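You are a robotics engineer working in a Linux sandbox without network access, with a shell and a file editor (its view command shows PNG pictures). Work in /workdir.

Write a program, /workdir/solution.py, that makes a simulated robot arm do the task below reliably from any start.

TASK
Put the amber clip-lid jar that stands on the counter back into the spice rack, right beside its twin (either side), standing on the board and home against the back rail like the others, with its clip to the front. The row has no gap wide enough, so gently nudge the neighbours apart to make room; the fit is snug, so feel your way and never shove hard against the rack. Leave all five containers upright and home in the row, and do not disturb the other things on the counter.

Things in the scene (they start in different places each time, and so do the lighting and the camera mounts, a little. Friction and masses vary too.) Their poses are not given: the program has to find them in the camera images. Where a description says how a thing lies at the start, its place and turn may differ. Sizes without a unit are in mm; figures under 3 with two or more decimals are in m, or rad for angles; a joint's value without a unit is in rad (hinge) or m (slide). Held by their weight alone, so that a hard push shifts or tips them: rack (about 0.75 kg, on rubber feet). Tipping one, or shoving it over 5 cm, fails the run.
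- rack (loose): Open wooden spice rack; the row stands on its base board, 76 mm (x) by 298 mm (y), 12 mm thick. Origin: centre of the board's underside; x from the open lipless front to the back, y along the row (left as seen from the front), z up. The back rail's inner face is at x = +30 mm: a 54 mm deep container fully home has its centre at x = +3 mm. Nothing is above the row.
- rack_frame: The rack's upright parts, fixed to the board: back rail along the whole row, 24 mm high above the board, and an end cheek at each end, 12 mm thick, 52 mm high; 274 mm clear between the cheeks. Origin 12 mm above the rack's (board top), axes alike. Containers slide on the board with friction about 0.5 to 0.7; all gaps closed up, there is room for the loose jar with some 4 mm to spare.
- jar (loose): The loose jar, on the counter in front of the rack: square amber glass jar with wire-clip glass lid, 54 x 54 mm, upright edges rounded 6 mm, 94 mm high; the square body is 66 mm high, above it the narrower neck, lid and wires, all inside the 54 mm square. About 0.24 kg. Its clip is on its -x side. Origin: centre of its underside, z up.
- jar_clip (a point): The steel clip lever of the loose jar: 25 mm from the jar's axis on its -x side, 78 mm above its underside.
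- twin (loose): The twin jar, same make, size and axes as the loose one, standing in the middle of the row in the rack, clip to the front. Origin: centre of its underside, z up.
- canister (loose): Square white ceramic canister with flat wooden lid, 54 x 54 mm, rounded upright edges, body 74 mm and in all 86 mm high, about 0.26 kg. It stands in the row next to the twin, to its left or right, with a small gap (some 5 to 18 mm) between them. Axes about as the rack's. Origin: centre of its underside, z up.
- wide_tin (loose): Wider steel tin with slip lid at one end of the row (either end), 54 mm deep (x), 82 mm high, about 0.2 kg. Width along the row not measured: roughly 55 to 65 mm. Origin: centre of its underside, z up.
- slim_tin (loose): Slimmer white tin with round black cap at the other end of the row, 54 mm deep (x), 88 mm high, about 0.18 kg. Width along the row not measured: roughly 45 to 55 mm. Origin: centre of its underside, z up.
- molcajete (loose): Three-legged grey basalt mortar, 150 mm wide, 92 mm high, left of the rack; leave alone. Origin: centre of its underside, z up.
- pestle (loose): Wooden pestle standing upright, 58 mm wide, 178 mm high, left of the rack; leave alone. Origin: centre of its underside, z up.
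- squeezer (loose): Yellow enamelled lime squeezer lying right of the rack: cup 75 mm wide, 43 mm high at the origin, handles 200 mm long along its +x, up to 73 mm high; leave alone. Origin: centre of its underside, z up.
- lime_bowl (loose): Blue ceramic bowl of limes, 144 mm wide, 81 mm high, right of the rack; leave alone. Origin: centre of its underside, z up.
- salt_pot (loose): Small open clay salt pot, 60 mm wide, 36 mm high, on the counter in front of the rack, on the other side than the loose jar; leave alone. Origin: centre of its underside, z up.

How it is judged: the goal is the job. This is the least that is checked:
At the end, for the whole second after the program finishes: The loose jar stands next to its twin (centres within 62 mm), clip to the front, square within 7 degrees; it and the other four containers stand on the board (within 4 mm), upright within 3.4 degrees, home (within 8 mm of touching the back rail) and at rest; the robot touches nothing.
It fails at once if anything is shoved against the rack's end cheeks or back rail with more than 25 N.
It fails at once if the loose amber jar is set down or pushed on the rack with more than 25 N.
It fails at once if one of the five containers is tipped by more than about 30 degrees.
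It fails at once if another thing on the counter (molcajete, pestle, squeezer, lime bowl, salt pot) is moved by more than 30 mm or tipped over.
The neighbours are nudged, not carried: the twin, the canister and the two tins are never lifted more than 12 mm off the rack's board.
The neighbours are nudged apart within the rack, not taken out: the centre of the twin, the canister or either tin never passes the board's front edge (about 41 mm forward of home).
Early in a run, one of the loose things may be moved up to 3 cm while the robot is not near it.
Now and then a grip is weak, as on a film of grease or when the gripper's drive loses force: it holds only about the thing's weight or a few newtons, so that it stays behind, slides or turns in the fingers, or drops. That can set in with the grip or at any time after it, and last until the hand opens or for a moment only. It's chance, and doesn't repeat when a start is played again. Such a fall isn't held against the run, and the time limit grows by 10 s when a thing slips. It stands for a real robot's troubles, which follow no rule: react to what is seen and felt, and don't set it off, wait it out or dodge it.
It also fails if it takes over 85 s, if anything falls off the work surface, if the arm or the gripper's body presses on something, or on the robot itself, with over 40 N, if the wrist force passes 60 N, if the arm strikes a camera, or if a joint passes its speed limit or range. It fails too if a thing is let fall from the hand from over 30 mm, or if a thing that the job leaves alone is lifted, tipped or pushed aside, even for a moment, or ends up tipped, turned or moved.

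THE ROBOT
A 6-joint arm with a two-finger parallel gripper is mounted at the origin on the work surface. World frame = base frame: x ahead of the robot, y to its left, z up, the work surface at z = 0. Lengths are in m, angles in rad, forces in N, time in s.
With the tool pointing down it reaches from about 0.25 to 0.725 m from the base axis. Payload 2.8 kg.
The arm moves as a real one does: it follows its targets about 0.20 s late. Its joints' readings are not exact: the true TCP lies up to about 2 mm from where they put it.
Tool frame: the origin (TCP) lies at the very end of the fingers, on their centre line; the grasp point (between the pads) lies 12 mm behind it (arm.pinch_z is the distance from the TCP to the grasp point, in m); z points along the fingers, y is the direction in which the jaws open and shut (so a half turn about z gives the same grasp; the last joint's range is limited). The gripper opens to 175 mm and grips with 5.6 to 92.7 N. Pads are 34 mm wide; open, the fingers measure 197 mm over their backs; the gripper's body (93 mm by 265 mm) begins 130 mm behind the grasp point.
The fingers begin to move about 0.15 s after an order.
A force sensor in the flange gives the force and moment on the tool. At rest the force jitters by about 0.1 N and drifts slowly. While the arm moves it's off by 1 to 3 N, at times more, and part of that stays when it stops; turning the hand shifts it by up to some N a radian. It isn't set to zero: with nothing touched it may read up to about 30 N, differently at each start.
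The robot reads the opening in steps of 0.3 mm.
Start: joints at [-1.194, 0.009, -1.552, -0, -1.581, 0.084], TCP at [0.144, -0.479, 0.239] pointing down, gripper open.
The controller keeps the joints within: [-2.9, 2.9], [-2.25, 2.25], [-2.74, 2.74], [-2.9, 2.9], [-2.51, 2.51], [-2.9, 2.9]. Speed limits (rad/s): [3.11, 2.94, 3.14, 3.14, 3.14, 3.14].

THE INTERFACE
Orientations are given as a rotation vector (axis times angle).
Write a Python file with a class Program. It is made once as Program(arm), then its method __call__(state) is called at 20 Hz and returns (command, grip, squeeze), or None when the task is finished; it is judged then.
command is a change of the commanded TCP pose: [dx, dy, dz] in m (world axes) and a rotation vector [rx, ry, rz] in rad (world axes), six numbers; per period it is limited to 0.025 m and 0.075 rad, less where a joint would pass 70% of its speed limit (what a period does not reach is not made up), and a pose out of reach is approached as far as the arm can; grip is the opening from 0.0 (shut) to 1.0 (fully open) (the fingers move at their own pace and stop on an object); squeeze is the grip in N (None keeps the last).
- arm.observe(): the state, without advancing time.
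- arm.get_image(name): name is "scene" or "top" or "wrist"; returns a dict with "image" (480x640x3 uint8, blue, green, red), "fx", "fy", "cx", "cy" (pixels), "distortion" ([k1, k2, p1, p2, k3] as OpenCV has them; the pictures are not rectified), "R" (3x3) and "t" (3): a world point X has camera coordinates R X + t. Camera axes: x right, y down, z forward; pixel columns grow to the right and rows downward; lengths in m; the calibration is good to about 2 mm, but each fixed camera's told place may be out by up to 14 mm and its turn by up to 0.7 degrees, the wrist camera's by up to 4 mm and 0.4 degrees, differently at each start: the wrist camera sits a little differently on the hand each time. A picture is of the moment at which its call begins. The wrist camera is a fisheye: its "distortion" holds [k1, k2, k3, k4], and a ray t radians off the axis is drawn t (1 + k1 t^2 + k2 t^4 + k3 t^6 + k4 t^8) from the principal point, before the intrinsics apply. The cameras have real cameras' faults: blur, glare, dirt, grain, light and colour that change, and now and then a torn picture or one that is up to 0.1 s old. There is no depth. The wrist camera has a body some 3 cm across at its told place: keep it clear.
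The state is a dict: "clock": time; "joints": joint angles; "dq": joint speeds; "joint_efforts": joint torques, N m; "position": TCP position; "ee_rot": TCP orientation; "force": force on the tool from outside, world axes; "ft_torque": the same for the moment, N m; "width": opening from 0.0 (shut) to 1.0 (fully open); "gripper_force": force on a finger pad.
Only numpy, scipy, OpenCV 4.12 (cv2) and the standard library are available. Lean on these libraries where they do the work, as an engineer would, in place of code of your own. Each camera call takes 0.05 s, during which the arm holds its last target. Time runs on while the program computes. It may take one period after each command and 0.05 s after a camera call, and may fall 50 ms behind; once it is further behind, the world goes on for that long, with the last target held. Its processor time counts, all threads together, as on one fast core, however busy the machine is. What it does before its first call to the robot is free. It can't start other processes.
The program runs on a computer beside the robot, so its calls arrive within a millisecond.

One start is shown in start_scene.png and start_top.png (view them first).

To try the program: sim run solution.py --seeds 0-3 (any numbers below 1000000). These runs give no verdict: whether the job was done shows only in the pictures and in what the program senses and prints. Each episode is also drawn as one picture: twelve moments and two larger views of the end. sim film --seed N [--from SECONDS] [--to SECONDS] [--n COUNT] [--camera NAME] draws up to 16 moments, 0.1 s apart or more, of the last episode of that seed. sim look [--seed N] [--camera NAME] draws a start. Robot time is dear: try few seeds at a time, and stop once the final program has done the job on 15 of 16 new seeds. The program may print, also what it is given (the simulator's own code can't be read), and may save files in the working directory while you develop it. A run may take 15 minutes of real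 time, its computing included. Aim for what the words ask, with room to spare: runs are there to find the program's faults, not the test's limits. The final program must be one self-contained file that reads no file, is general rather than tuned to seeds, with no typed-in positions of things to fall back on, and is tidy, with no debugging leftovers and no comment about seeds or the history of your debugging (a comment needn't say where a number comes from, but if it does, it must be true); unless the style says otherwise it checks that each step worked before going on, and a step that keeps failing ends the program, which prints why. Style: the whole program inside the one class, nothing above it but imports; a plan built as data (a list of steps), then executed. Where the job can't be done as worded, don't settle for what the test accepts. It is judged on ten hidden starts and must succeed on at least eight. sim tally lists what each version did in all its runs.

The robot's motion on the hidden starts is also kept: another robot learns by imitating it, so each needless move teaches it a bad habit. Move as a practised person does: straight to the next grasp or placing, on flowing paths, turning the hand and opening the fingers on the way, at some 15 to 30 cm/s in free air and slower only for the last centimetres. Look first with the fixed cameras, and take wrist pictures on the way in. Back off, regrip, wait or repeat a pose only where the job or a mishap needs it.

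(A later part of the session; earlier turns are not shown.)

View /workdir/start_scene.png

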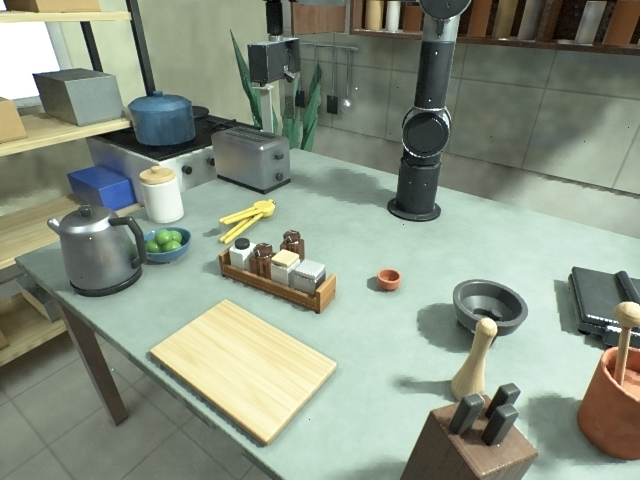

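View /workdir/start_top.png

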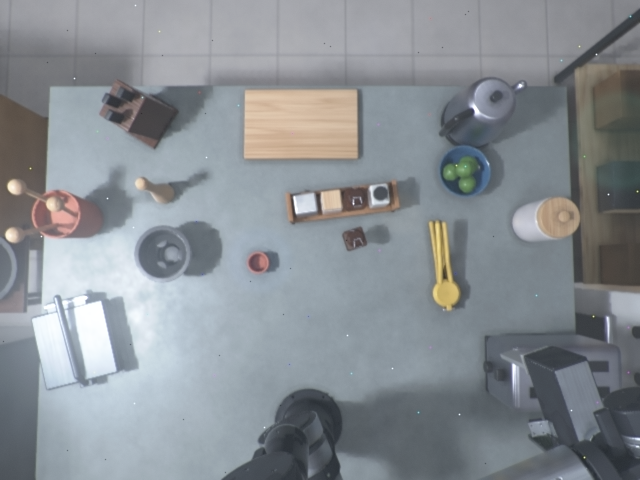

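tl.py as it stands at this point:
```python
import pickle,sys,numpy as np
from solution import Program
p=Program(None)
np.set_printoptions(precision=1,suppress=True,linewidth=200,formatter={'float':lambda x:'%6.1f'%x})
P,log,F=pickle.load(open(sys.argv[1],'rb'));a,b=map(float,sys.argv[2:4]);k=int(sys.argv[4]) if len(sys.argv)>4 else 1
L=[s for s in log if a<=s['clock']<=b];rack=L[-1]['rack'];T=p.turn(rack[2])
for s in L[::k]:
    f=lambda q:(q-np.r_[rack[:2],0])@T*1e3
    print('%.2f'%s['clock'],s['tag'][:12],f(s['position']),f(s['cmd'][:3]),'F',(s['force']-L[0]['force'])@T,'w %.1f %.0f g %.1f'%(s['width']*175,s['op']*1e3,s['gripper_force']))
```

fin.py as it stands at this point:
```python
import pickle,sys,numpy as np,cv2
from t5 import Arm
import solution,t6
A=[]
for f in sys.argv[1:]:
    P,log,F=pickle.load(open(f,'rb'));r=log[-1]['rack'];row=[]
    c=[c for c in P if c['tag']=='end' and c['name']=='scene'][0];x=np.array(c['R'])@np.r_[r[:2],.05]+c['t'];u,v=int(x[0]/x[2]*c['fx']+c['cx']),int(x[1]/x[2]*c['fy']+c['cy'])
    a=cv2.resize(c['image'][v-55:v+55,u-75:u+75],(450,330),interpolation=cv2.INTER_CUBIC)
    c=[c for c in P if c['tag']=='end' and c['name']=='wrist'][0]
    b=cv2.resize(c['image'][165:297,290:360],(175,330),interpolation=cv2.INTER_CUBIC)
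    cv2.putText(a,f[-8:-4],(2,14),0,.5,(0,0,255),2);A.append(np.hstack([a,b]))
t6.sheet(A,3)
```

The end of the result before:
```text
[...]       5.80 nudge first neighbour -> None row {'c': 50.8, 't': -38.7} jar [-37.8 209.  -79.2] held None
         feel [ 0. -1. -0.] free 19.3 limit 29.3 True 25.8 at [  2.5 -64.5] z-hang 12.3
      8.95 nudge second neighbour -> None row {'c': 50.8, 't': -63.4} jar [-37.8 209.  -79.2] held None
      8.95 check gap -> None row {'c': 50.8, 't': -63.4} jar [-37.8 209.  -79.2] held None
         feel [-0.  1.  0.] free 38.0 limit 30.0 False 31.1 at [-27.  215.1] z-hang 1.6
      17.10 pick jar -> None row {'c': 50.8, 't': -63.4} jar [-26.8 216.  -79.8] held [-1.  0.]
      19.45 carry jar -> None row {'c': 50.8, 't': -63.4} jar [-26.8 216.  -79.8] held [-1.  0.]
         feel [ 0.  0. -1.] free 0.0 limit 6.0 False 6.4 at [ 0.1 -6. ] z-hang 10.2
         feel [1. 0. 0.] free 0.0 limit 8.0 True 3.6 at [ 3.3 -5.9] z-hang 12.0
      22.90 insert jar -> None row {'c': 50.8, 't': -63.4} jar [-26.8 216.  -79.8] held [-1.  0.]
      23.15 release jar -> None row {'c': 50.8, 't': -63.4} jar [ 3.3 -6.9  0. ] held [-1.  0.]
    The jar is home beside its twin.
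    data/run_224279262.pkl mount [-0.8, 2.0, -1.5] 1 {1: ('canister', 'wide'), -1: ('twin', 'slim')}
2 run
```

```bash
cd /workdir && python3 tl.py data/run_224279262.pkl 20.6 23.2; python3 tl.py data/run_224279262.pkl 10 17.2 3; sim film --seed 208 --from 9.5 --to 19 --n 16 --camera scene; python3 fin.py data/run_*
```

```text
20.60 insert jar [ -23.4   -7.1   57.3] [  -8.3   -6.0   54.7] F [   0.0    0.0    0.0] w 54.1 0 g 10.0
20.65 insert jar [ -20.4   -7.3   56.9] [  -5.8   -6.0   54.3] F [  -0.0   -0.9    0.2] w 54.1 0 g 10.0
20.70 insert jar [ -17.2   -7.3   56.5] [  -3.7   -6.0   54.0] F [   0.1   -0.6    0.6] w 54.1 0 g 10.0
20.75 insert jar [ -14.0   -7.2   56.0] [  -1.9   -6.0   54.0] F [   0.2   -0.1    2.2] w 54.1 0 g 10.1
20.80 insert jar [ -11.1   -7.0   55.6] [  -0.3   -6.0   56.6] F [  -0.9   -0.3    4.7] w 54.1 0 g 10.0
20.85 insert jar [  -8.4   -6.8   55.3] [  -0.3   -6.0   56.3] F [  -0.5   -0.6    4.2] w 54.1 0 g 10.0
20.90 insert jar [  -6.1   -6.6   55.1] [  -0.3   -6.0   55.9] F [  -0.2   -0.5    4.7] w 54.1 0 g 10.0
20.95 insert jar [  -4.2   -6.4   55.2] [  -0.3   -6.0   55.6] F [   0.0   -0.1    2.0] w 54.1 0 g 10.0
21.00 insert jar [  -2.7   -6.3   55.4] [  -0.3   -6.0   55.2] F [   0.2   -0.0    1.9] w 54.1 0 g 10.0
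21.05 insert jar [  -1.8   -6.2   55.7] [  -0.3   -6.0   54.9] F [  -0.1   -0.1    1.5] w 54.1 0 g 10.0
21.10 insert jar [  -1.2   -6.1   55.8] [  -0.3   -6.0   54.5] F [   0.0   -0.0    2.1] w 54.1 0 g 10.0
21.15 insert jar [  -0.9   -6.1   55.8] [  -0.3   -6.0   54.2] F [  -0.6   -0.2    3.1] w 54.1 0 g 10.0
21.20 insert jar [  -0.8   -6.0   55.8] [  -0.3   -6.0   53.8] F [  -0.6   -0.0    4.4] w 54.1 0 g 10.0
21.25 insert jar [  -0.7   -6.0   55.7] [  -0.3   -6.0   53.5] F [  -0.6    0.1    4.7] w 54.1 0 g 10.0
21.30 insert jar [  -0.7   -6.0   55.5] [  -0.3   -6.0   53.1] F [   0.9   -0.0    4.9] w 54.1 0 g 10.0
21.35 insert jar [  -0.8   -6.0   55.3] [  -0.3   -6.0   52.8] F [   1.1    0.1    4.9] w 54.1 0 g 10.0
21.40 insert jar [  -1.0   -5.9   55.0] [  -0.3   -6.0   52.4] F [   1.2    0.4    4.8] w 54.1 0 g 10.0
21.45 insert jar [  -1.0   -5.9   54.7] [  -0.3   -6.0   52.1] F [   0.5    0.5    4.5] w 54.1 0 g 10.0
21.50 insert jar [  -1.0   -5.9   54.4] [  -0.3   -6.0   51.7] F [  -0.9    0.1    4.4] w 54.1 0 g 10.0
21.55 insert jar [  -0.8   -5.9   54.1] [  -0.3   -6.0   51.4] F [  -1.0    0.4    4.7] w 54.1 0 g 10.0
21.60 insert jar [  -0.4   -6.0   53.9] [  -0.3   -6.0   51.0] F [  -0.7   -0.3    4.8] w 54.1 0 g 10.0
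21.65 insert jar [  -0.0   -6.0   53.6] [  -0.3   -6.0   50.7] F [  -0.6    0.3    4.9] w 54.1 0 g 10.0
21.70 insert jar [   0.3   -6.0   53.4] [  -0.3   -6.0   50.3] F [  -0.4    0.2    5.2] w 54.1 0 g 10.0
21.75 insert jar [   0.5   -6.0   53.1] [  -0.3   -6.0   50.0] F [  -0.7    0.4    5.3] w 54.1 0 g 10.0
21.80 insert jar [   0.4   -6.0   52.5] [  -0.3   -6.0   49.6] F [  -0.1   -0.0    5.2] w 54.1 0 g 10.0
21.85 insert jar [   0.4   -6.0   52.0] [  -0.3   -6.0   49.3] F [   0.2    0.4    5.1] w 54.1 0 g 10.0
21.90 insert jar [   0.4   -6.0   51.5] [  -0.3   -6.0   48.9] F [   0.3    0.2    5.1] w 54.1 0 g 10.0
21.95 insert jar [   0.4   -6.0   51.1] [  -0.3   -6.0   48.6] F [   0.8    0.0    5.2] w 54.1 0 g 10.0
22.00 insert jar [   0.3   -6.0   50.6] [  -0.3   -6.0   48.2] F [   0.7    0.5    5.2] w 54.1 0 g 10.0
22.05 insert jar [   0.2   -6.0   50.2] [  -0.3   -6.0   50.8] F [   0.5    0.1    5.0] w 54.1 0 g 10.0
22.10 insert jar [   0.1   -6.0   49.8] [  -0.3   -6.0   50.8] F [   1.1    0.1    4.8] w 54.1 0 g 10.0
22.15 insert jar [  -0.1   -6.0   49.5] [  -0.3   -6.0   50.8] F [   0.7    0.3    4.6] w 54.1 0 g 10.0
22.20 insert jar [  -0.1   -6.0   49.5] [   0.2   -6.0   51.0] F [   0.6    0.0    4.0] w 54.1 0 g 10.0
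22.25 insert jar [  -0.1   -6.0   49.5] [   0.7   -6.0   51.2] F [   0.5    0.1    4.1] w 54.1 0 g 10.0
22.30 insert jar [  -0.1   -6.0   49.5] [   1.2   -6.0   51.4] F [   0.6    0.3    3.8] w 54.1 0 g 10.0
22.35 insert jar [  -0.1   -6.0   49.5] [   1.7   -6.0   51.6] F [   0.9   -0.1    4.2] w 54.1 0 g 10.0
22.40 insert jar [  -0.2   -6.0   49.5] [   2.2   -6.0   51.6] F [   0.7   -0.0    2.7] w 54.1 0 g 10.0
22.45 insert jar [  -0.4   -6.0   49.7] [   2.7   -6.0   51.6] F [   0.0    0.0    1.8] w 54.1 0 g 10.0
22.50 insert jar [  -0.2   -6.0   50.2] [   3.2   -6.0   51.6] F [  -0.7    0.2    2.1] w 54.1 0 g 10.0
22.55 insert jar [   0.4   -6.0   50.7] [   3.7   -6.0   51.6] F [  -0.2   -0.2    2.2] w 54.1 0 g 10.0
22.60 insert jar [   1.2   -6.1   51.1] [   4.2   -6.0   51.6] F [   0.0    0.2    2.2] w 54.1 0 g 10.0
22.65 insert jar [   1.9   -6.1   51.3] [   4.7   -6.0   51.6] F [  -0.3    0.1    2.5] w 54.1 0 g 10.0
22.70 insert jar [   2.5   -6.1   51.5] [   5.2   -6.0   51.6] F [  -0.2   -0.1    2.1] w 54.1 0 g 10.0
22.75 insert jar [   3.0   -6.0   51.5] [   5.7   -6.0   51.6] F [  -0.2   -0.2    2.4] w 54.1 0 g 10.0
22.80 insert jar [   3.2   -6.0   51.6] [   6.2   -6.0   51.6] F [  -2.4   -0.9    3.4] w 54.1 0 g 10.0
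22.85 insert jar [   3.2   -6.0   51.6] [   3.2   -6.0   51.6] F [  -4.1   -0.7    4.5] w 54.1 0 g 10.0
22.90 release jar [   3.3   -5.9   51.6] [   3.2   -6.0   51.6] F [  -5.2   -0.5    4.6] w 54.1 72 g 10.0
22.95 release jar [   3.3   -5.9   51.4] [   3.2   -6.0   51.6] F [  -5.6    0.2    4.8] w 54.1 72 g 10.0
23.00 release jar [   3.3   -5.9   51.4] [   3.2   -6.0   51.6] F [  -5.5    0.2    4.3] w 54.1 72 g 10.0
23.05 release jar [   3.3   -5.9   51.4] [   3.2   -6.0   51.6] F [  -5.5   -0.1    3.9] w 54.1 72 g 10.0
23.10 release jar [   3.5   -5.9   51.4] [   3.2   -6.0   51.6] F [   0.8   -0.0    3.0] w 59.5 72 g 0.0
23.15 release jar [   3.5   -5.9   51.4] [   3.2   -6.0   51.8] F [   0.1    0.1    3.2] w 67.4 72 g 0.0
10.00 pick jar [  -5.5    9.4  162.8] [ -17.2   69.6  165.0] F [   0.0    0.0    0.0] w 99.9 100 g 0.0
10.15 pick jar [ -11.0   45.3  166.5] [ -22.7  106.7  165.0] F [   1.9    0.2   -0.1] w 99.9 100 g 0.0
10.30 pick jar [ -16.5   82.3  167.3] [ -28.1  143.7  165.0] F [   1.6    1.7   -2.2] w 99.9 100 g 0.0
10.45 pick jar [ -21.9  119.4  167.5] [ -33.0  176.5  161.4] F [   1.6   -0.2   -3.7] w 99.9 100 g 0.0
10.65 pick jar [ -29.9  162.7  166.1] [ -30.7  192.3  146.4] F [   0.4    0.7   -2.3] w 99.9 72 g 0.0
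10.80 pick jar [ -30.0  182.8  158.1] [ -27.1  190.3  146.4] F [   0.9    1.6   -2.0] w 99.9 72 g 0.0
11.00 pick jar [ -29.8  188.8  148.8] [ -23.2  188.5  146.4] F [   1.8    0.7   -2.0] w 73.5 72 g 0.0
11.20 pick jar [ -26.3  189.5  147.8] [ -19.9  187.1  146.4] F [   1.1    1.6   -2.3] w 71.9 72 g 0.0
11.35 pick jar [ -23.6  188.7  147.7] [ -17.1  186.1  146.4] F [   0.4    1.1   -2.7] w 71.9 72 g 0.0
11.55 pick jar [ -19.8  187.5  147.6] [ -14.9  185.4  146.4] F [   0.5    1.5   -2.8] w 71.9 72 g 0.0
11.70 pick jar [ -17.6  186.9  147.7] [ -17.7  184.6  139.9] F [  -0.0    1.5   -1.9] w 71.9 72 g 0.0
11.90 pick jar [ -16.0  186.4  145.5] [ -26.5  182.8  110.7] F [   1.1    1.4    0.3] w 71.9 72 g 0.0
12.10 pick jar [ -24.5  183.8  118.5] [ -26.9  182.6   78.8] F [  -0.6    1.4   -3.7] w 71.9 72 g 0.0
12.25 pick jar [ -24.8  183.7  100.3] [ -26.9  182.5   56.4] F [   0.5    1.6   -0.6] w 71.9 72 g 0.0
12.40 pick jar [ -25.8  183.4   74.5] [ -26.9  182.5   42.2] F [  -0.1    1.8   -2.8] w 71.9 72 g 0.0
12.55 pick jar [ -26.5  183.2   54.0] [ -26.9  182.5   38.2] F [   0.2    1.8   -3.2] w 71.9 72 g 0.0
12.70 pick jar [ -27.0  183.0   43.0] [ -26.9  182.5   38.0] F [   0.4    2.2   -2.5] w 71.9 0 g 0.0
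12.85 pick jar [ -26.6  182.7   39.9] [ -26.9  182.5   39.9] F [   0.1    2.2   -1.8] w 71.9 0 g 0.0
13.00 pick jar [ -26.6  182.5   39.4] [ -26.9  183.5   39.9] F [  -0.2    2.1   -2.3] w 54.1 0 g 5.6
13.15 pick jar [ -26.5  182.5   39.4] [ -26.9  192.0   39.9] F [  -0.4    2.4   -2.0] w 54.1 0 g 10.0
13.30 pick jar [ -26.6  185.2   39.4] [ -26.9  202.5   40.1] F [  -0.2    0.5   -1.7] w 54.1 0 g 10.0
13.45 pick jar [ -27.0  195.0   39.5] [ -26.9  212.2   39.8] F [  -0.1    2.0   -4.8] w 54.1 0 g 10.0
13.60 pick jar [ -27.0  205.9   39.7] [ -26.9  217.0   39.4] F [  -0.3    1.9   -4.6] w 54.1 0 g 10.0
13.75 pick jar [ -27.0  213.6   39.6] [ -26.9  213.6   39.4] F [  -0.1    2.0   -4.9] w 54.1 0 g 10.0
13.90 pick jar [ -27.0  216.1   39.5] [ -26.9  213.6   39.4] F [   0.1    1.8   -5.0] w 54.1 72 g 10.0
14.05 pick jar [ -26.9  215.8   39.6] [ -26.9  213.6   39.7] F [  -0.1    1.9   -2.2] w 67.4 72 g 0.0
14.20 pick jar [ -26.6  214.7   39.6] [ -26.9  213.6   49.9] F [   0.5    2.1   -1.6] w 71.9 72 g 0.0
14.35 pick jar [ -28.8  213.1   42.6] [ -26.9  213.6   80.2] F [   0.5    1.8   -4.1] w 71.9 72 g 0.0
14.50 pick jar [ -28.3  213.0   62.6] [ -26.9  213.6  113.8] F [  -0.3    1.8   -2.6] w 71.9 72 g 0.0
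14.65 pick jar [ -26.8  213.5   94.0] [ -26.9  213.6  132.2] F [   0.4    2.5   -1.4] w 71.9 72 g 0.0
14.80 pick jar [ -26.0  213.8  120.4] [ -26.9  214.2  138.4] F [   0.6    2.1   -0.6] w 71.9 100 g 0.0
15.00 pick jar [ -26.5  213.6  135.4] [ -27.0  215.4  144.3] F [   0.5    1.8   -2.5] w 95.8 72 g 0.0
15.20 pick jar [ -26.7  213.5  143.0] [ -27.0  215.8  150.0] F [   0.8    2.1   -1.9] w 76.3 72 g 0.0
15.35 pick jar [ -26.7  213.5  147.4] [ -27.0  216.0  155.5] F [  -0.2    1.8   -2.6] w 72.2 72 g 0.0
15.55 pick jar [ -26.5  213.6  154.1] [ -26.5  216.2  160.5] F [   1.6    1.2   -1.4] w 71.9 72 g 0.0
15.70 pick jar [ -26.3  213.7  158.2] [ -26.4  216.2  154.7] F [   0.7    1.4   -1.7] w 71.9 72 g 0.0
15.90 pick jar [ -25.9  213.8  159.7] [ -26.5  216.2  128.0] F [   0.7    0.8   -0.7] w 71.9 72 g 0.0
16.10 pick jar [ -24.8  214.2  140.7] [ -26.7  216.0   96.1] F [   0.8   -0.6   -1.5] w 71.9 72 g 0.0
16.25 pick jar [ -24.5  214.4  120.2] [ -26.8  216.0   72.1] F [   1.3   -0.2   -0.2] w 71.9 72 g 0.0
16.40 pick jar [ -25.0  214.2   93.5] [ -26.8  216.0   51.3] F [   1.5   -0.5   -2.0] w 71.9 72 g 0.0
16.55 pick jar [ -25.0  214.2   69.9] [ -26.8  216.0   40.2] F [   1.2    0.4   -2.5] w 71.9 72 g 0.0
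16.70 pick jar [ -25.9  214.6   50.9] [ -26.8  216.0   38.0] F [   1.9    0.0   -2.3] w 71.9 72 g 0.0
16.85 pick jar [ -26.6  215.2   41.9] [ -26.8  216.0   38.0] F [   1.1    0.1   -1.7] w 71.9 0 g 0.0
17.00 pick jar [ -26.4  215.8   39.7] [ -26.8  216.0   40.1] F [   1.4   -0.3   -1.8] w 66.5 0 g 0.0
17.20 carry jar [ -26.5  215.9   39.6] [ -26.8  216.0   41.5] F [   1.4   -0.3   -1.2] w 53.8 0 g 35.0
picture: /workdir/pics/part_8_208.png
```

View /workdir/pics/part_8_208.png

View /workdir/pics/T.png

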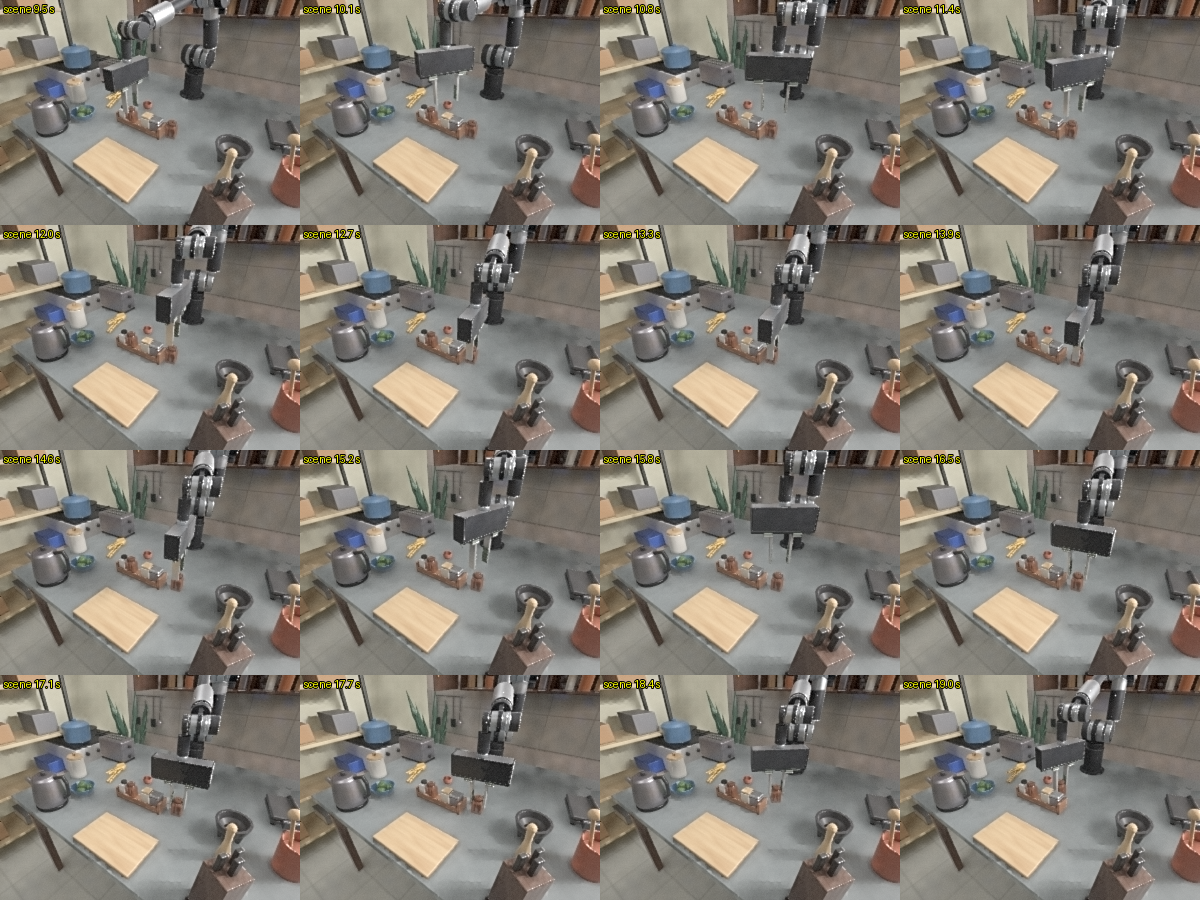

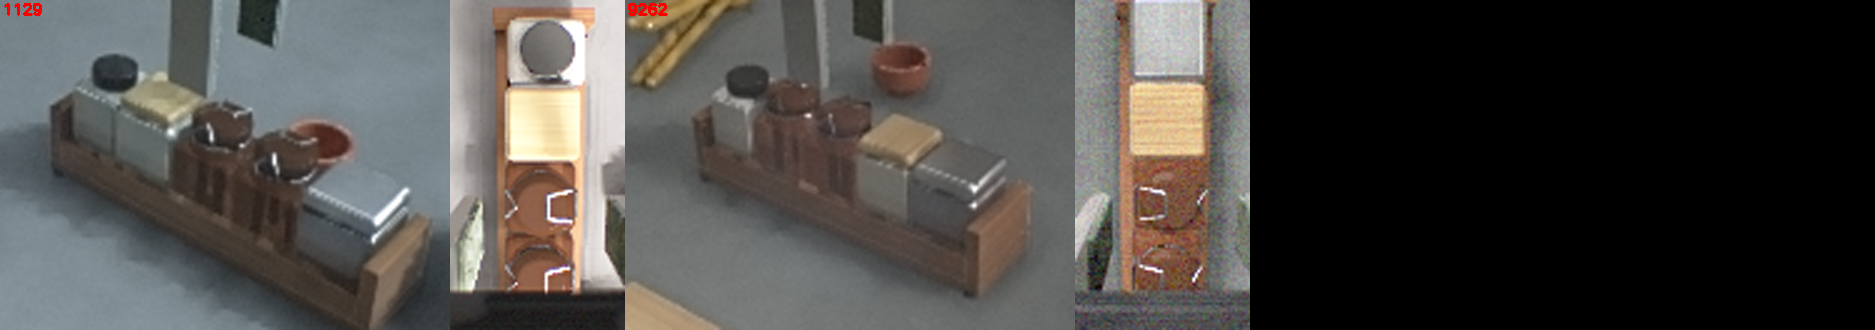

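```bash
cd /workdir && md5sum solution.py && sim run solution.py --seeds 210-215
```

```text
fea2e926f494b5ffd7229affae463973  solution.py
seed 210: ran (24.5 s)
  peaks (forces smoothed over 0.04 s; joint_speed as a share of its limit): {'wrist_N': 7.89, 'joint_speed': 0.44}
  printed:
    14.0 s, pick jar: the jar stood too close to the rack and had to be drawn clear
    The jar is home beside its twin.
seed 211: ran (20.05 s)
  peaks (forces smoothed over 0.04 s; joint_speed as a share of its limit): {'wrist_N': 6.98, 'joint_speed': 0.34}
  printed:
    The jar is home beside its twin.
seed 212: ran (22.65 s)
  peaks (forces smoothed over 0.04 s; joint_speed as a share of its limit): {'wrist_N': 6.79, 'joint_speed': 0.43}
  printed:
    6.8 s, nudge first neighbour: the twin has not closed up to the end of the row
    The jar is home beside its twin.
seed 213: ran (20.6 s)
  peaks (forces smoothed over 0.04 s; joint_speed as a share of its limit): {'wrist_N': 8.45, 'joint_speed': 0.49}
  printed:
    The jar is home beside its twin.
seed 214: ran (29.9 s, 0.05 s of it while the program computed)
  peaks (forces smoothed over 0.04 s; joint_speed as a share of its limit): {'wrist_N': 9.45, 'joint_speed': 0.45}
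  printed:
    5.5 s, nudge first neighbour: the canister has not closed up to the end of the row
    8.1 s, nudge first neighbour: the canister stayed behind
    18.8 s, pick jar: the jar stood too close to the rack and had to be drawn clear
    The jar is home beside its twin.
seed 215: ran (18.4 s)
  peaks (forces smoothed over 0.04 s; joint_speed as a share of its limit): {'wrist_N': 5.9, 'joint_speed': 0.44}
  printed:
    The jar is home beside its twin.
seed 210 drawn, picture: /workdir/pics/film_111_210.png
seed 211 drawn, picture: /workdir/pics/film_111_211.png
seed 212 drawn, picture: /workdir/pics/film_111_212.png
seed 213 drawn, picture: /workdir/pics/film_111_213.png
seed 214 drawn, picture: /workdir/pics/film_111_214.png
seed 215 drawn, picture: /workdir/pics/film_111_215.png
6 run
```

```bash
cd /workdir && mv data/run_*.pkl old/; python3 mkdev.py; sim run dev.py --seeds 210,212,214 | grep -v 'picture:' | sed 's/| rack.*row {/{/'
```

View /workdir/pics/film_111_214.png

```text
seed 210: ran (24.65 s)
  peaks (forces smoothed over 0.04 s; joint_speed as a share of its limit): {'wrist_N': 7.89, 'joint_speed': 0.44}
  printed:
      0.05 survey -> None {'c': -28.6, 't': 36.9} jar [ -78.1 -194.7   48.9] held None
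         feel [ 0. -1. -0.] free 21.6 limit 36.6 True 29.5 at [  1.1 -61. ] z-hang 14.0
      6.25 nudge first neighbour -> None {'c': -60.8, 't': 36.9} jar [ -75.6 -195.6   49.7] held None
         feel [-0.  1.  0.] free 9.7 limit 19.7 True 13.3 at [ 0.2 50.2] z-hang 12.8
      9.00 nudge second neighbour -> None {'c': -60.8, 't': 50.8} jar [ -75.6 -195.6   49.7] held None
      9.00 check gap -> None {'c': -60.8, 't': 50.8} jar [ -75.6 -195.6   49.7] held None
         feel [-0.8 -0.6  0. ] free 38.0 limit 30.0 False 31.6 at [-103.2 -194.7] z-hang 2.5
      14.00 pick jar -> the jar stood too close to the rack and had to be drawn clear {'c': -60.8, 't': 50.8} jar [-101.7 -194.2   47.5] held None
    14.0 s, pick jar: the jar stood too close to the rack and had to be drawn clear
      17.05 pick jar -> None {'c': -60.8, 't': 50.8} jar [-102.4 -194.9   48.6] held [-1.6  0. ]
      19.05 carry jar -> None {'c': -60.8, 't': 50.8} jar [-102.4 -194.9   48.6] held [-1.6  0. ]
         feel [ 0.  0. -1.] free 0.0 limit 6.0 True 2.1 at [ 0.7 -7.5] z-hang 12.4
         feel [1. 0. 0.] free 0.0 limit 8.0 True 2.3 at [ 2.5 -7.5] z-hang 13.7
      21.85 insert jar -> None {'c': -60.8, 't': 50.8} jar [-102.4 -194.9   48.6] held [-1.6  0. ]
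      22.10 release jar -> None {'c': -60.8, 't': 50.8} jar [ 2.5 -5.9 -0. ] held [-1.6  0. ]
    The jar is home beside its twin.
    data/run_224960922.pkl mount [2.5, 2.7, 1.5] -1 {1: ('twin', 'wide'), -1: ('canister', 'slim')}
seed 212: ran (23.55 s)
  peaks (forces smoothed over 0.04 s; joint_speed as a share of its limit): {'wrist_N': 6.7, 'joint_speed': 0.42}
  printed:
      0.05 survey -> None {'c': 35.3, 't': -30.2} jar [-101.   -30.1  -70.3] held None
         feel [ 0.1 -1.  -0. ] free 21.4 limit 36.4 True 30.3 at [  1.8 -61.5] z-hang 13.7
      6.20 nudge first neighbour -> None {'c': 35.3, 't': -61.9} jar [-100.9  -30.3  -70.2] held None
         feel [-0.1  1.   0. ] free 13.2 limit 23.2 True 16.8 at [ 2.  52.1] z-hang 12.2
      9.05 nudge second neighbour -> None {'c': 49.7, 't': -61.9} jar [-100.9  -30.3  -70.2] held None
      9.05 check gap -> None {'c': 49.7, 't': -61.9} jar [-100.9  -30.3  -70.2] held None
      12.50 pick jar -> None {'c': 49.7, 't': -61.9} jar [-81.4 -23.6 -71. ] held [0.6 0. ]
        PUT DOWN [0.07, 0.64, 0.61, 0.6]
          |12.30 [473. -49.  41.] [0. 0. 0.] w71.9 g0.0
          |12.35 [473. -49.  40.] [ 0.2  0.  -0.2] w71.9 g0.0
          |12.40 [473. -49.  40.] [0.3 0.1 0.1] w66.5 g0.0
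          |12.45 [473. -49.  39.] [-0.4  0.3  0.1] w56.3 g0.0
          |12.50 [473. -49.  39.] [ 0.2  0.2 -0.1] w54.1 g5.6
          |12.60 [473. -49.  39.] [-0.1  0.2  0.1] w54.1 g34.9
          |12.65 [473. -49.  39.] [0.2 0.1 0.1] w54.1 g34.9
          |12.70 [473. -49.  39.] [-0.   0.2  0.8] w54.1 g10.0
          |12.75 [473. -49.  39.] [1.  0.3 0.4] w54.1 g7.2
          |12.85 [471. -49.  40.] [-0.3  0.1 -1.2] w54.1 g6.9
         feel [ 0.  0. -1.] free 0.0 limit 5.8 False 6.8 at [-82.1 -23.7] z-hang -2.9
          |13.55 [473. -49.  44.] [0. 0. 0.] w54.1 g5.6
          |13.60 [473. -49.  43.] [-0.1  0.5  0.3] w54.1 g5.6
          |13.65 [473. -49.  42.] [ 0.6  0.  -0. ] w54.1 g5.6
          |13.70 [473. -49.  41.] [ 0.9 -0.3 -0. ] w54.1 g5.6
          |13.75 [473. -49.  40.] [ 1.3 -0.6  0.3] w54.1 g5.6
          |13.80 [472. -49.  38.] [ 1.1 -0.2  0.3] w54.1 g5.6
          |13.85 [472. -49.  38.] [ 0.8 -0.4  0.1] w54.1 g5.6
          |13.90 [472. -49.  37.] [ 0.7 -0.3 -0.1] w54.1 g5.6
          |13.95 [472. -49.  36.] [ 0.4 -0.5 -0.4] w54.1 g5.6
          |14.00 [472. -49.  36.] [ 0.3 -0.2 -0.9] w54.1 g5.6
          |14.05 [472. -49.  36.] [ 0.6 -0.1 -0.8] w54.1 g5.6
          |14.10 [472. -49.  36.] [ 0.7 -0.  -1. ] w59.5 g0.0
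      14.15 carry jar -> the grip gave way {'c': 49.7, 't': -61.9} jar [-82.7 -23.9 -71. ] held [0.6 0. ]
    14.2 s, carry jar: the grip gave way
      16.25 pick jar -> None {'c': 49.7, 't': -61.9} jar [-81.7 -23.7 -71. ] held [0.6 0. ]
      18.05 carry jar -> None {'c': 49.7, 't': -61.9} jar [-81.7 -23.7 -71. ] held [0.6 0. ]
         feel [ 0.  0. -1.] free 0.0 limit 6.0 True 2.0 at [-0.9 -5.4] z-hang 12.4
         feel [1.  0.1 0. ] free 0.0 limit 8.0 True 3.0 at [ 2.7 -5.4] z-hang 13.6
      20.80 insert jar -> None {'c': 49.7, 't': -61.9} jar [-81.7 -23.7 -71. ] held [0.6 0. ]
      21.05 release jar -> None {'c': 49.7, 't': -61.9} jar [ 2.7 -6.  -0. ] held [0.6 0. ]
    The jar is home beside its twin.
    data/run_225021644.pkl mount [4.8, -1.4, 1.5] -1 {1: ('canister', 'wide'), -1: ('twin', 'slim')}
seed 214: stopped at 46.01 s: the program stopped with an error, or used up its computing time (46.01 s, 0.06 s of it while the program computed)
  peaks (forces smoothed over 0.04 s; joint_speed as a share of its limit): {'wrist_N': 10.11, 'joint_speed': 0.44}
  printed:
    Traceback (most recent call last):
      File "/workdir/dev.py", line 879, in __call__
        pickle.dump((s.pics,s.log,s.fits),open(f,'wb'))
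        ~~~~~~~~~~~^^^^^^^^^^^^^^^^^^^^^^^^^^^^^^^^^^^^
    OSError: [Errno 27] File too large
      0.05 survey -> None {'c': 36.5, 't': -29.0} jar [  -7.1 -212.2 -116.3] held None
         feel [-0.1  1.   0. ] free -8.1 limit 6.9 False 7.1 at [ 0.6 65.9] z-hang 13.5
      5.46 nudge first neighbour -> None {'c': 66.4, 't': -21.2} jar [  -3.8 -212.3 -115.4] held None
         feel [ 0.1 -1.  -0. ] free 20.1 limit 30.1 True 18.5 at [  3.  -40.3] z-hang 12.5
      7.96 nudge second neighbour -> None {'c': 66.4, 't': -40.4} jar [  -3.8 -212.3 -115.4] held None
      7.96 check gap -> the gap is only 53 mm {'c': 66.4, 't': -40.4} jar [  -3.8 -212.3 -115.4] held None
    8.0 s, check gap: the gap is only 53 mm
         feel [-0.1  1.   0. ] free -11.2 limit 3.8 False 4.3 at [ 2.3 71.2] z-hang 12.2
      11.26 nudge first neighbour -> the canister stayed behind {'c': 66.3, 't': -40.4} jar [  -3.8 -212.3 -115.4] held None
    11.3 s, nudge first neighbour: the canister stayed behind
         feel [-0.1  1.   0. ] free -9.6 limit 5.4 False 5.5 at [ 1.4 68.3] z-hang 13.9
      13.91 nudge first neighbour -> None {'c': 69.0, 't': -40.4} jar [  -3.8 -212.3 -115.4] held None
         feel [ 0.1 -1.  -0. ] free -0.4 limit 9.6 True -0.5 at [  2.7 -39.9] z-hang 12.4
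      15.81 nudge second neighbour -> None {'c': 69.0, 't': -38.5} jar [  -3.8 -212.3 -115.4] held None
      15.81 check gap -> None {'c': 69.0, 't': -38.5} jar [  -3.8 -212.3 -115.4] held None
         feel [ 0.1 -1.   0. ] free 38.0 limit 30.0 False 31.3 at [ -24.3 -227.6] z-hang 1.5
      21.01 pick jar -> the jar stood too close to the rack and had to be drawn clear {'c': 69.0, 't': -38.5} jar [ -24.  -226.  -118.3] held None
    21.0 s, pick jar: the jar stood too close to the rack and had to be drawn clear
      24.06 pick jar -> None {'c': 69.0, 't': -38.5} jar [ -24.6 -228.3 -120.1] held [0. 0.]
      26.66 carry jar -> None {'c': 69.0, 't': -38.5} jar [ -24.6 -228.3 -120.1] held [0. 0.]
        PUT DOWN [0.54, 0.51, 0.56, 0.58]
          |26.81 [423. -24.  60.] [0. 0. 0.] w54.4 g34.6
          |26.86 [426. -23.  60.] [-0.5  0.2  0.3] w54.4 g34.6
          |26.91 [429. -22.  60.] [ 1.   0.1 -0.3] w54.4 g34.6
          |26.96 [433. -21.  60.] [1.  0.4 0.8] w54.4 g34.6
          |27.01 [436. -20.  60.] [0.8 0.7 0.1] w54.4 g34.6
          |27.06 [439. -19.  59.] [0.9 0.2 0.1] w54.4 g34.6
          |27.16 [443. -18.  59.] [ 0.7 -0.2  0.2] w54.4 g34.6
          |27.21 [445. -18.  59.] [1.  0.2 0.4] w54.4 g34.6
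          |27.26 [447. -17.  59.] [ 0.2  0.6 -0.3] w54.4 g34.6
          |27.31 [448. -17.  59.] [-5.  -4.   1.1] w54.4 g34.7
         feel [ 0.  0. -1.] free 0.0 limit 20.1 True 19.3 at [-89.8  16. ] z-hang -0.4
          |29.91 [406. -23.  44.] [0. 0. 0.] w54.4 g5.6
          |29.96 [406. -23.  43.] [ 0.3 -0.5  0.2] w54.4 g5.6
          |30.01 [406. -23.  42.] [-0.  -0.2  0.3] w54.4 g5.6
          |30.06 [406. -23.  42.] [ 0.3 -0.5 -0. ] w54.4 g5.6
          |30.11 [406. -23.  41.] [-0.  -0.7 -0.1] w54.4 g5.6
          |30.16 [406. -23.  40.] [-0.3 -0.8  0.1] w54.4 g5.6
          |30.21 [406. -23.  39.] [-1.7 -0.1  8. ] w54.4 g5.6
          |30.26 [406. -23.  39.] [-2.2 -0.6 12.4] w54.1 g5.6
          |30.31 [406. -23.  39.] [-1.7 -0.4 12.3] w54.1 g5.6
          |30.36 [406. -23.  39.] [-1.6 -0.7 11.8] w54.1 g5.6
          |30.41 [406. -23.  39.] [-1.6 -0.5 12. ] w54.1 g5.6
          |30.46 [406. -23.  39.] [ 1.6 -0.7  3.3] w59.5 g0.0
      30.51 insert jar -> the jar jams on its way into the gap {'c': 69.0, 't': -38.5} jar [-89.8  16.    0. ] held [0. 0.]
    30.5 s, insert jar: the jar jams on its way into the gap
         feel [-0.1  1.   0. ] free -9.8 limit 5.2 True 3.1 at [ 1.9 65.7] z-hang 12.3
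      33.71 nudge first neighbour -> None {'c': 71.7, 't': -38.5} jar [-89.8   6.2   0. ] held [0. 0.]
         feel [ 0.1 -1.  -0. ] free -3.2 limit 6.8 True -0.6 at [  2.5 -38. ] z-hang 10.9
      36.56 nudge second neighbour -> the twin stayed behind {'c': 71.7, 't': -38.2} jar [-89.8   6.2   0. ] held [0. 0.]
    36.6 s, nudge second neighbour: the twin stayed behind
         feel [ 0.1 -1.  -0. ] free -5.7 limit 4.3 True 0.3 at [  2.5 -49.2] z-hang 11.7
      38.66 nudge second neighbour -> None {'c': 63.4, 't': -49.6} jar [-92.    5.4   0. ] held [0. 0.]
      38.66 check gap -> None {'c': 63.4, 't': -49.6} jar [-92.    5.4   0. ] held [0. 0.]
      41.01 pick jar -> None {'c': 63.4, 't': -49.6} jar [-91.2   5.6   0. ] held [0. 0.]
      41.81 carry jar -> None {'c': 63.4, 't': -49.6} jar [-91.2   5.6   0. ] held [0. 0.]
         feel [ 0.  0. -1.] free 0.0 limit 6.0 True 2.2 at [0.1 6.8] z-hang 12.3
         feel [1.  0.1 0. ] free 0.0 limit 8.0 True 1.9 at [1.6 6.8] z-hang 13.6
      44.51 insert jar -> None {'c': 63.4, 't': -49.6} jar [-91.2   5.6   0. ] held [0. 0.]
      44.76 release jar -> None {'c': 63.4, 't': -49.6} jar [1.6 6.8 0. ] held [0. 0.]
    The jar is home beside its twin.
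    data/run_225165210.pkl mount [-0.3, 1.2, 1.5] 1 {1: ('canister', 'slim'), -1: ('twin', 'wide')}
3 run
```

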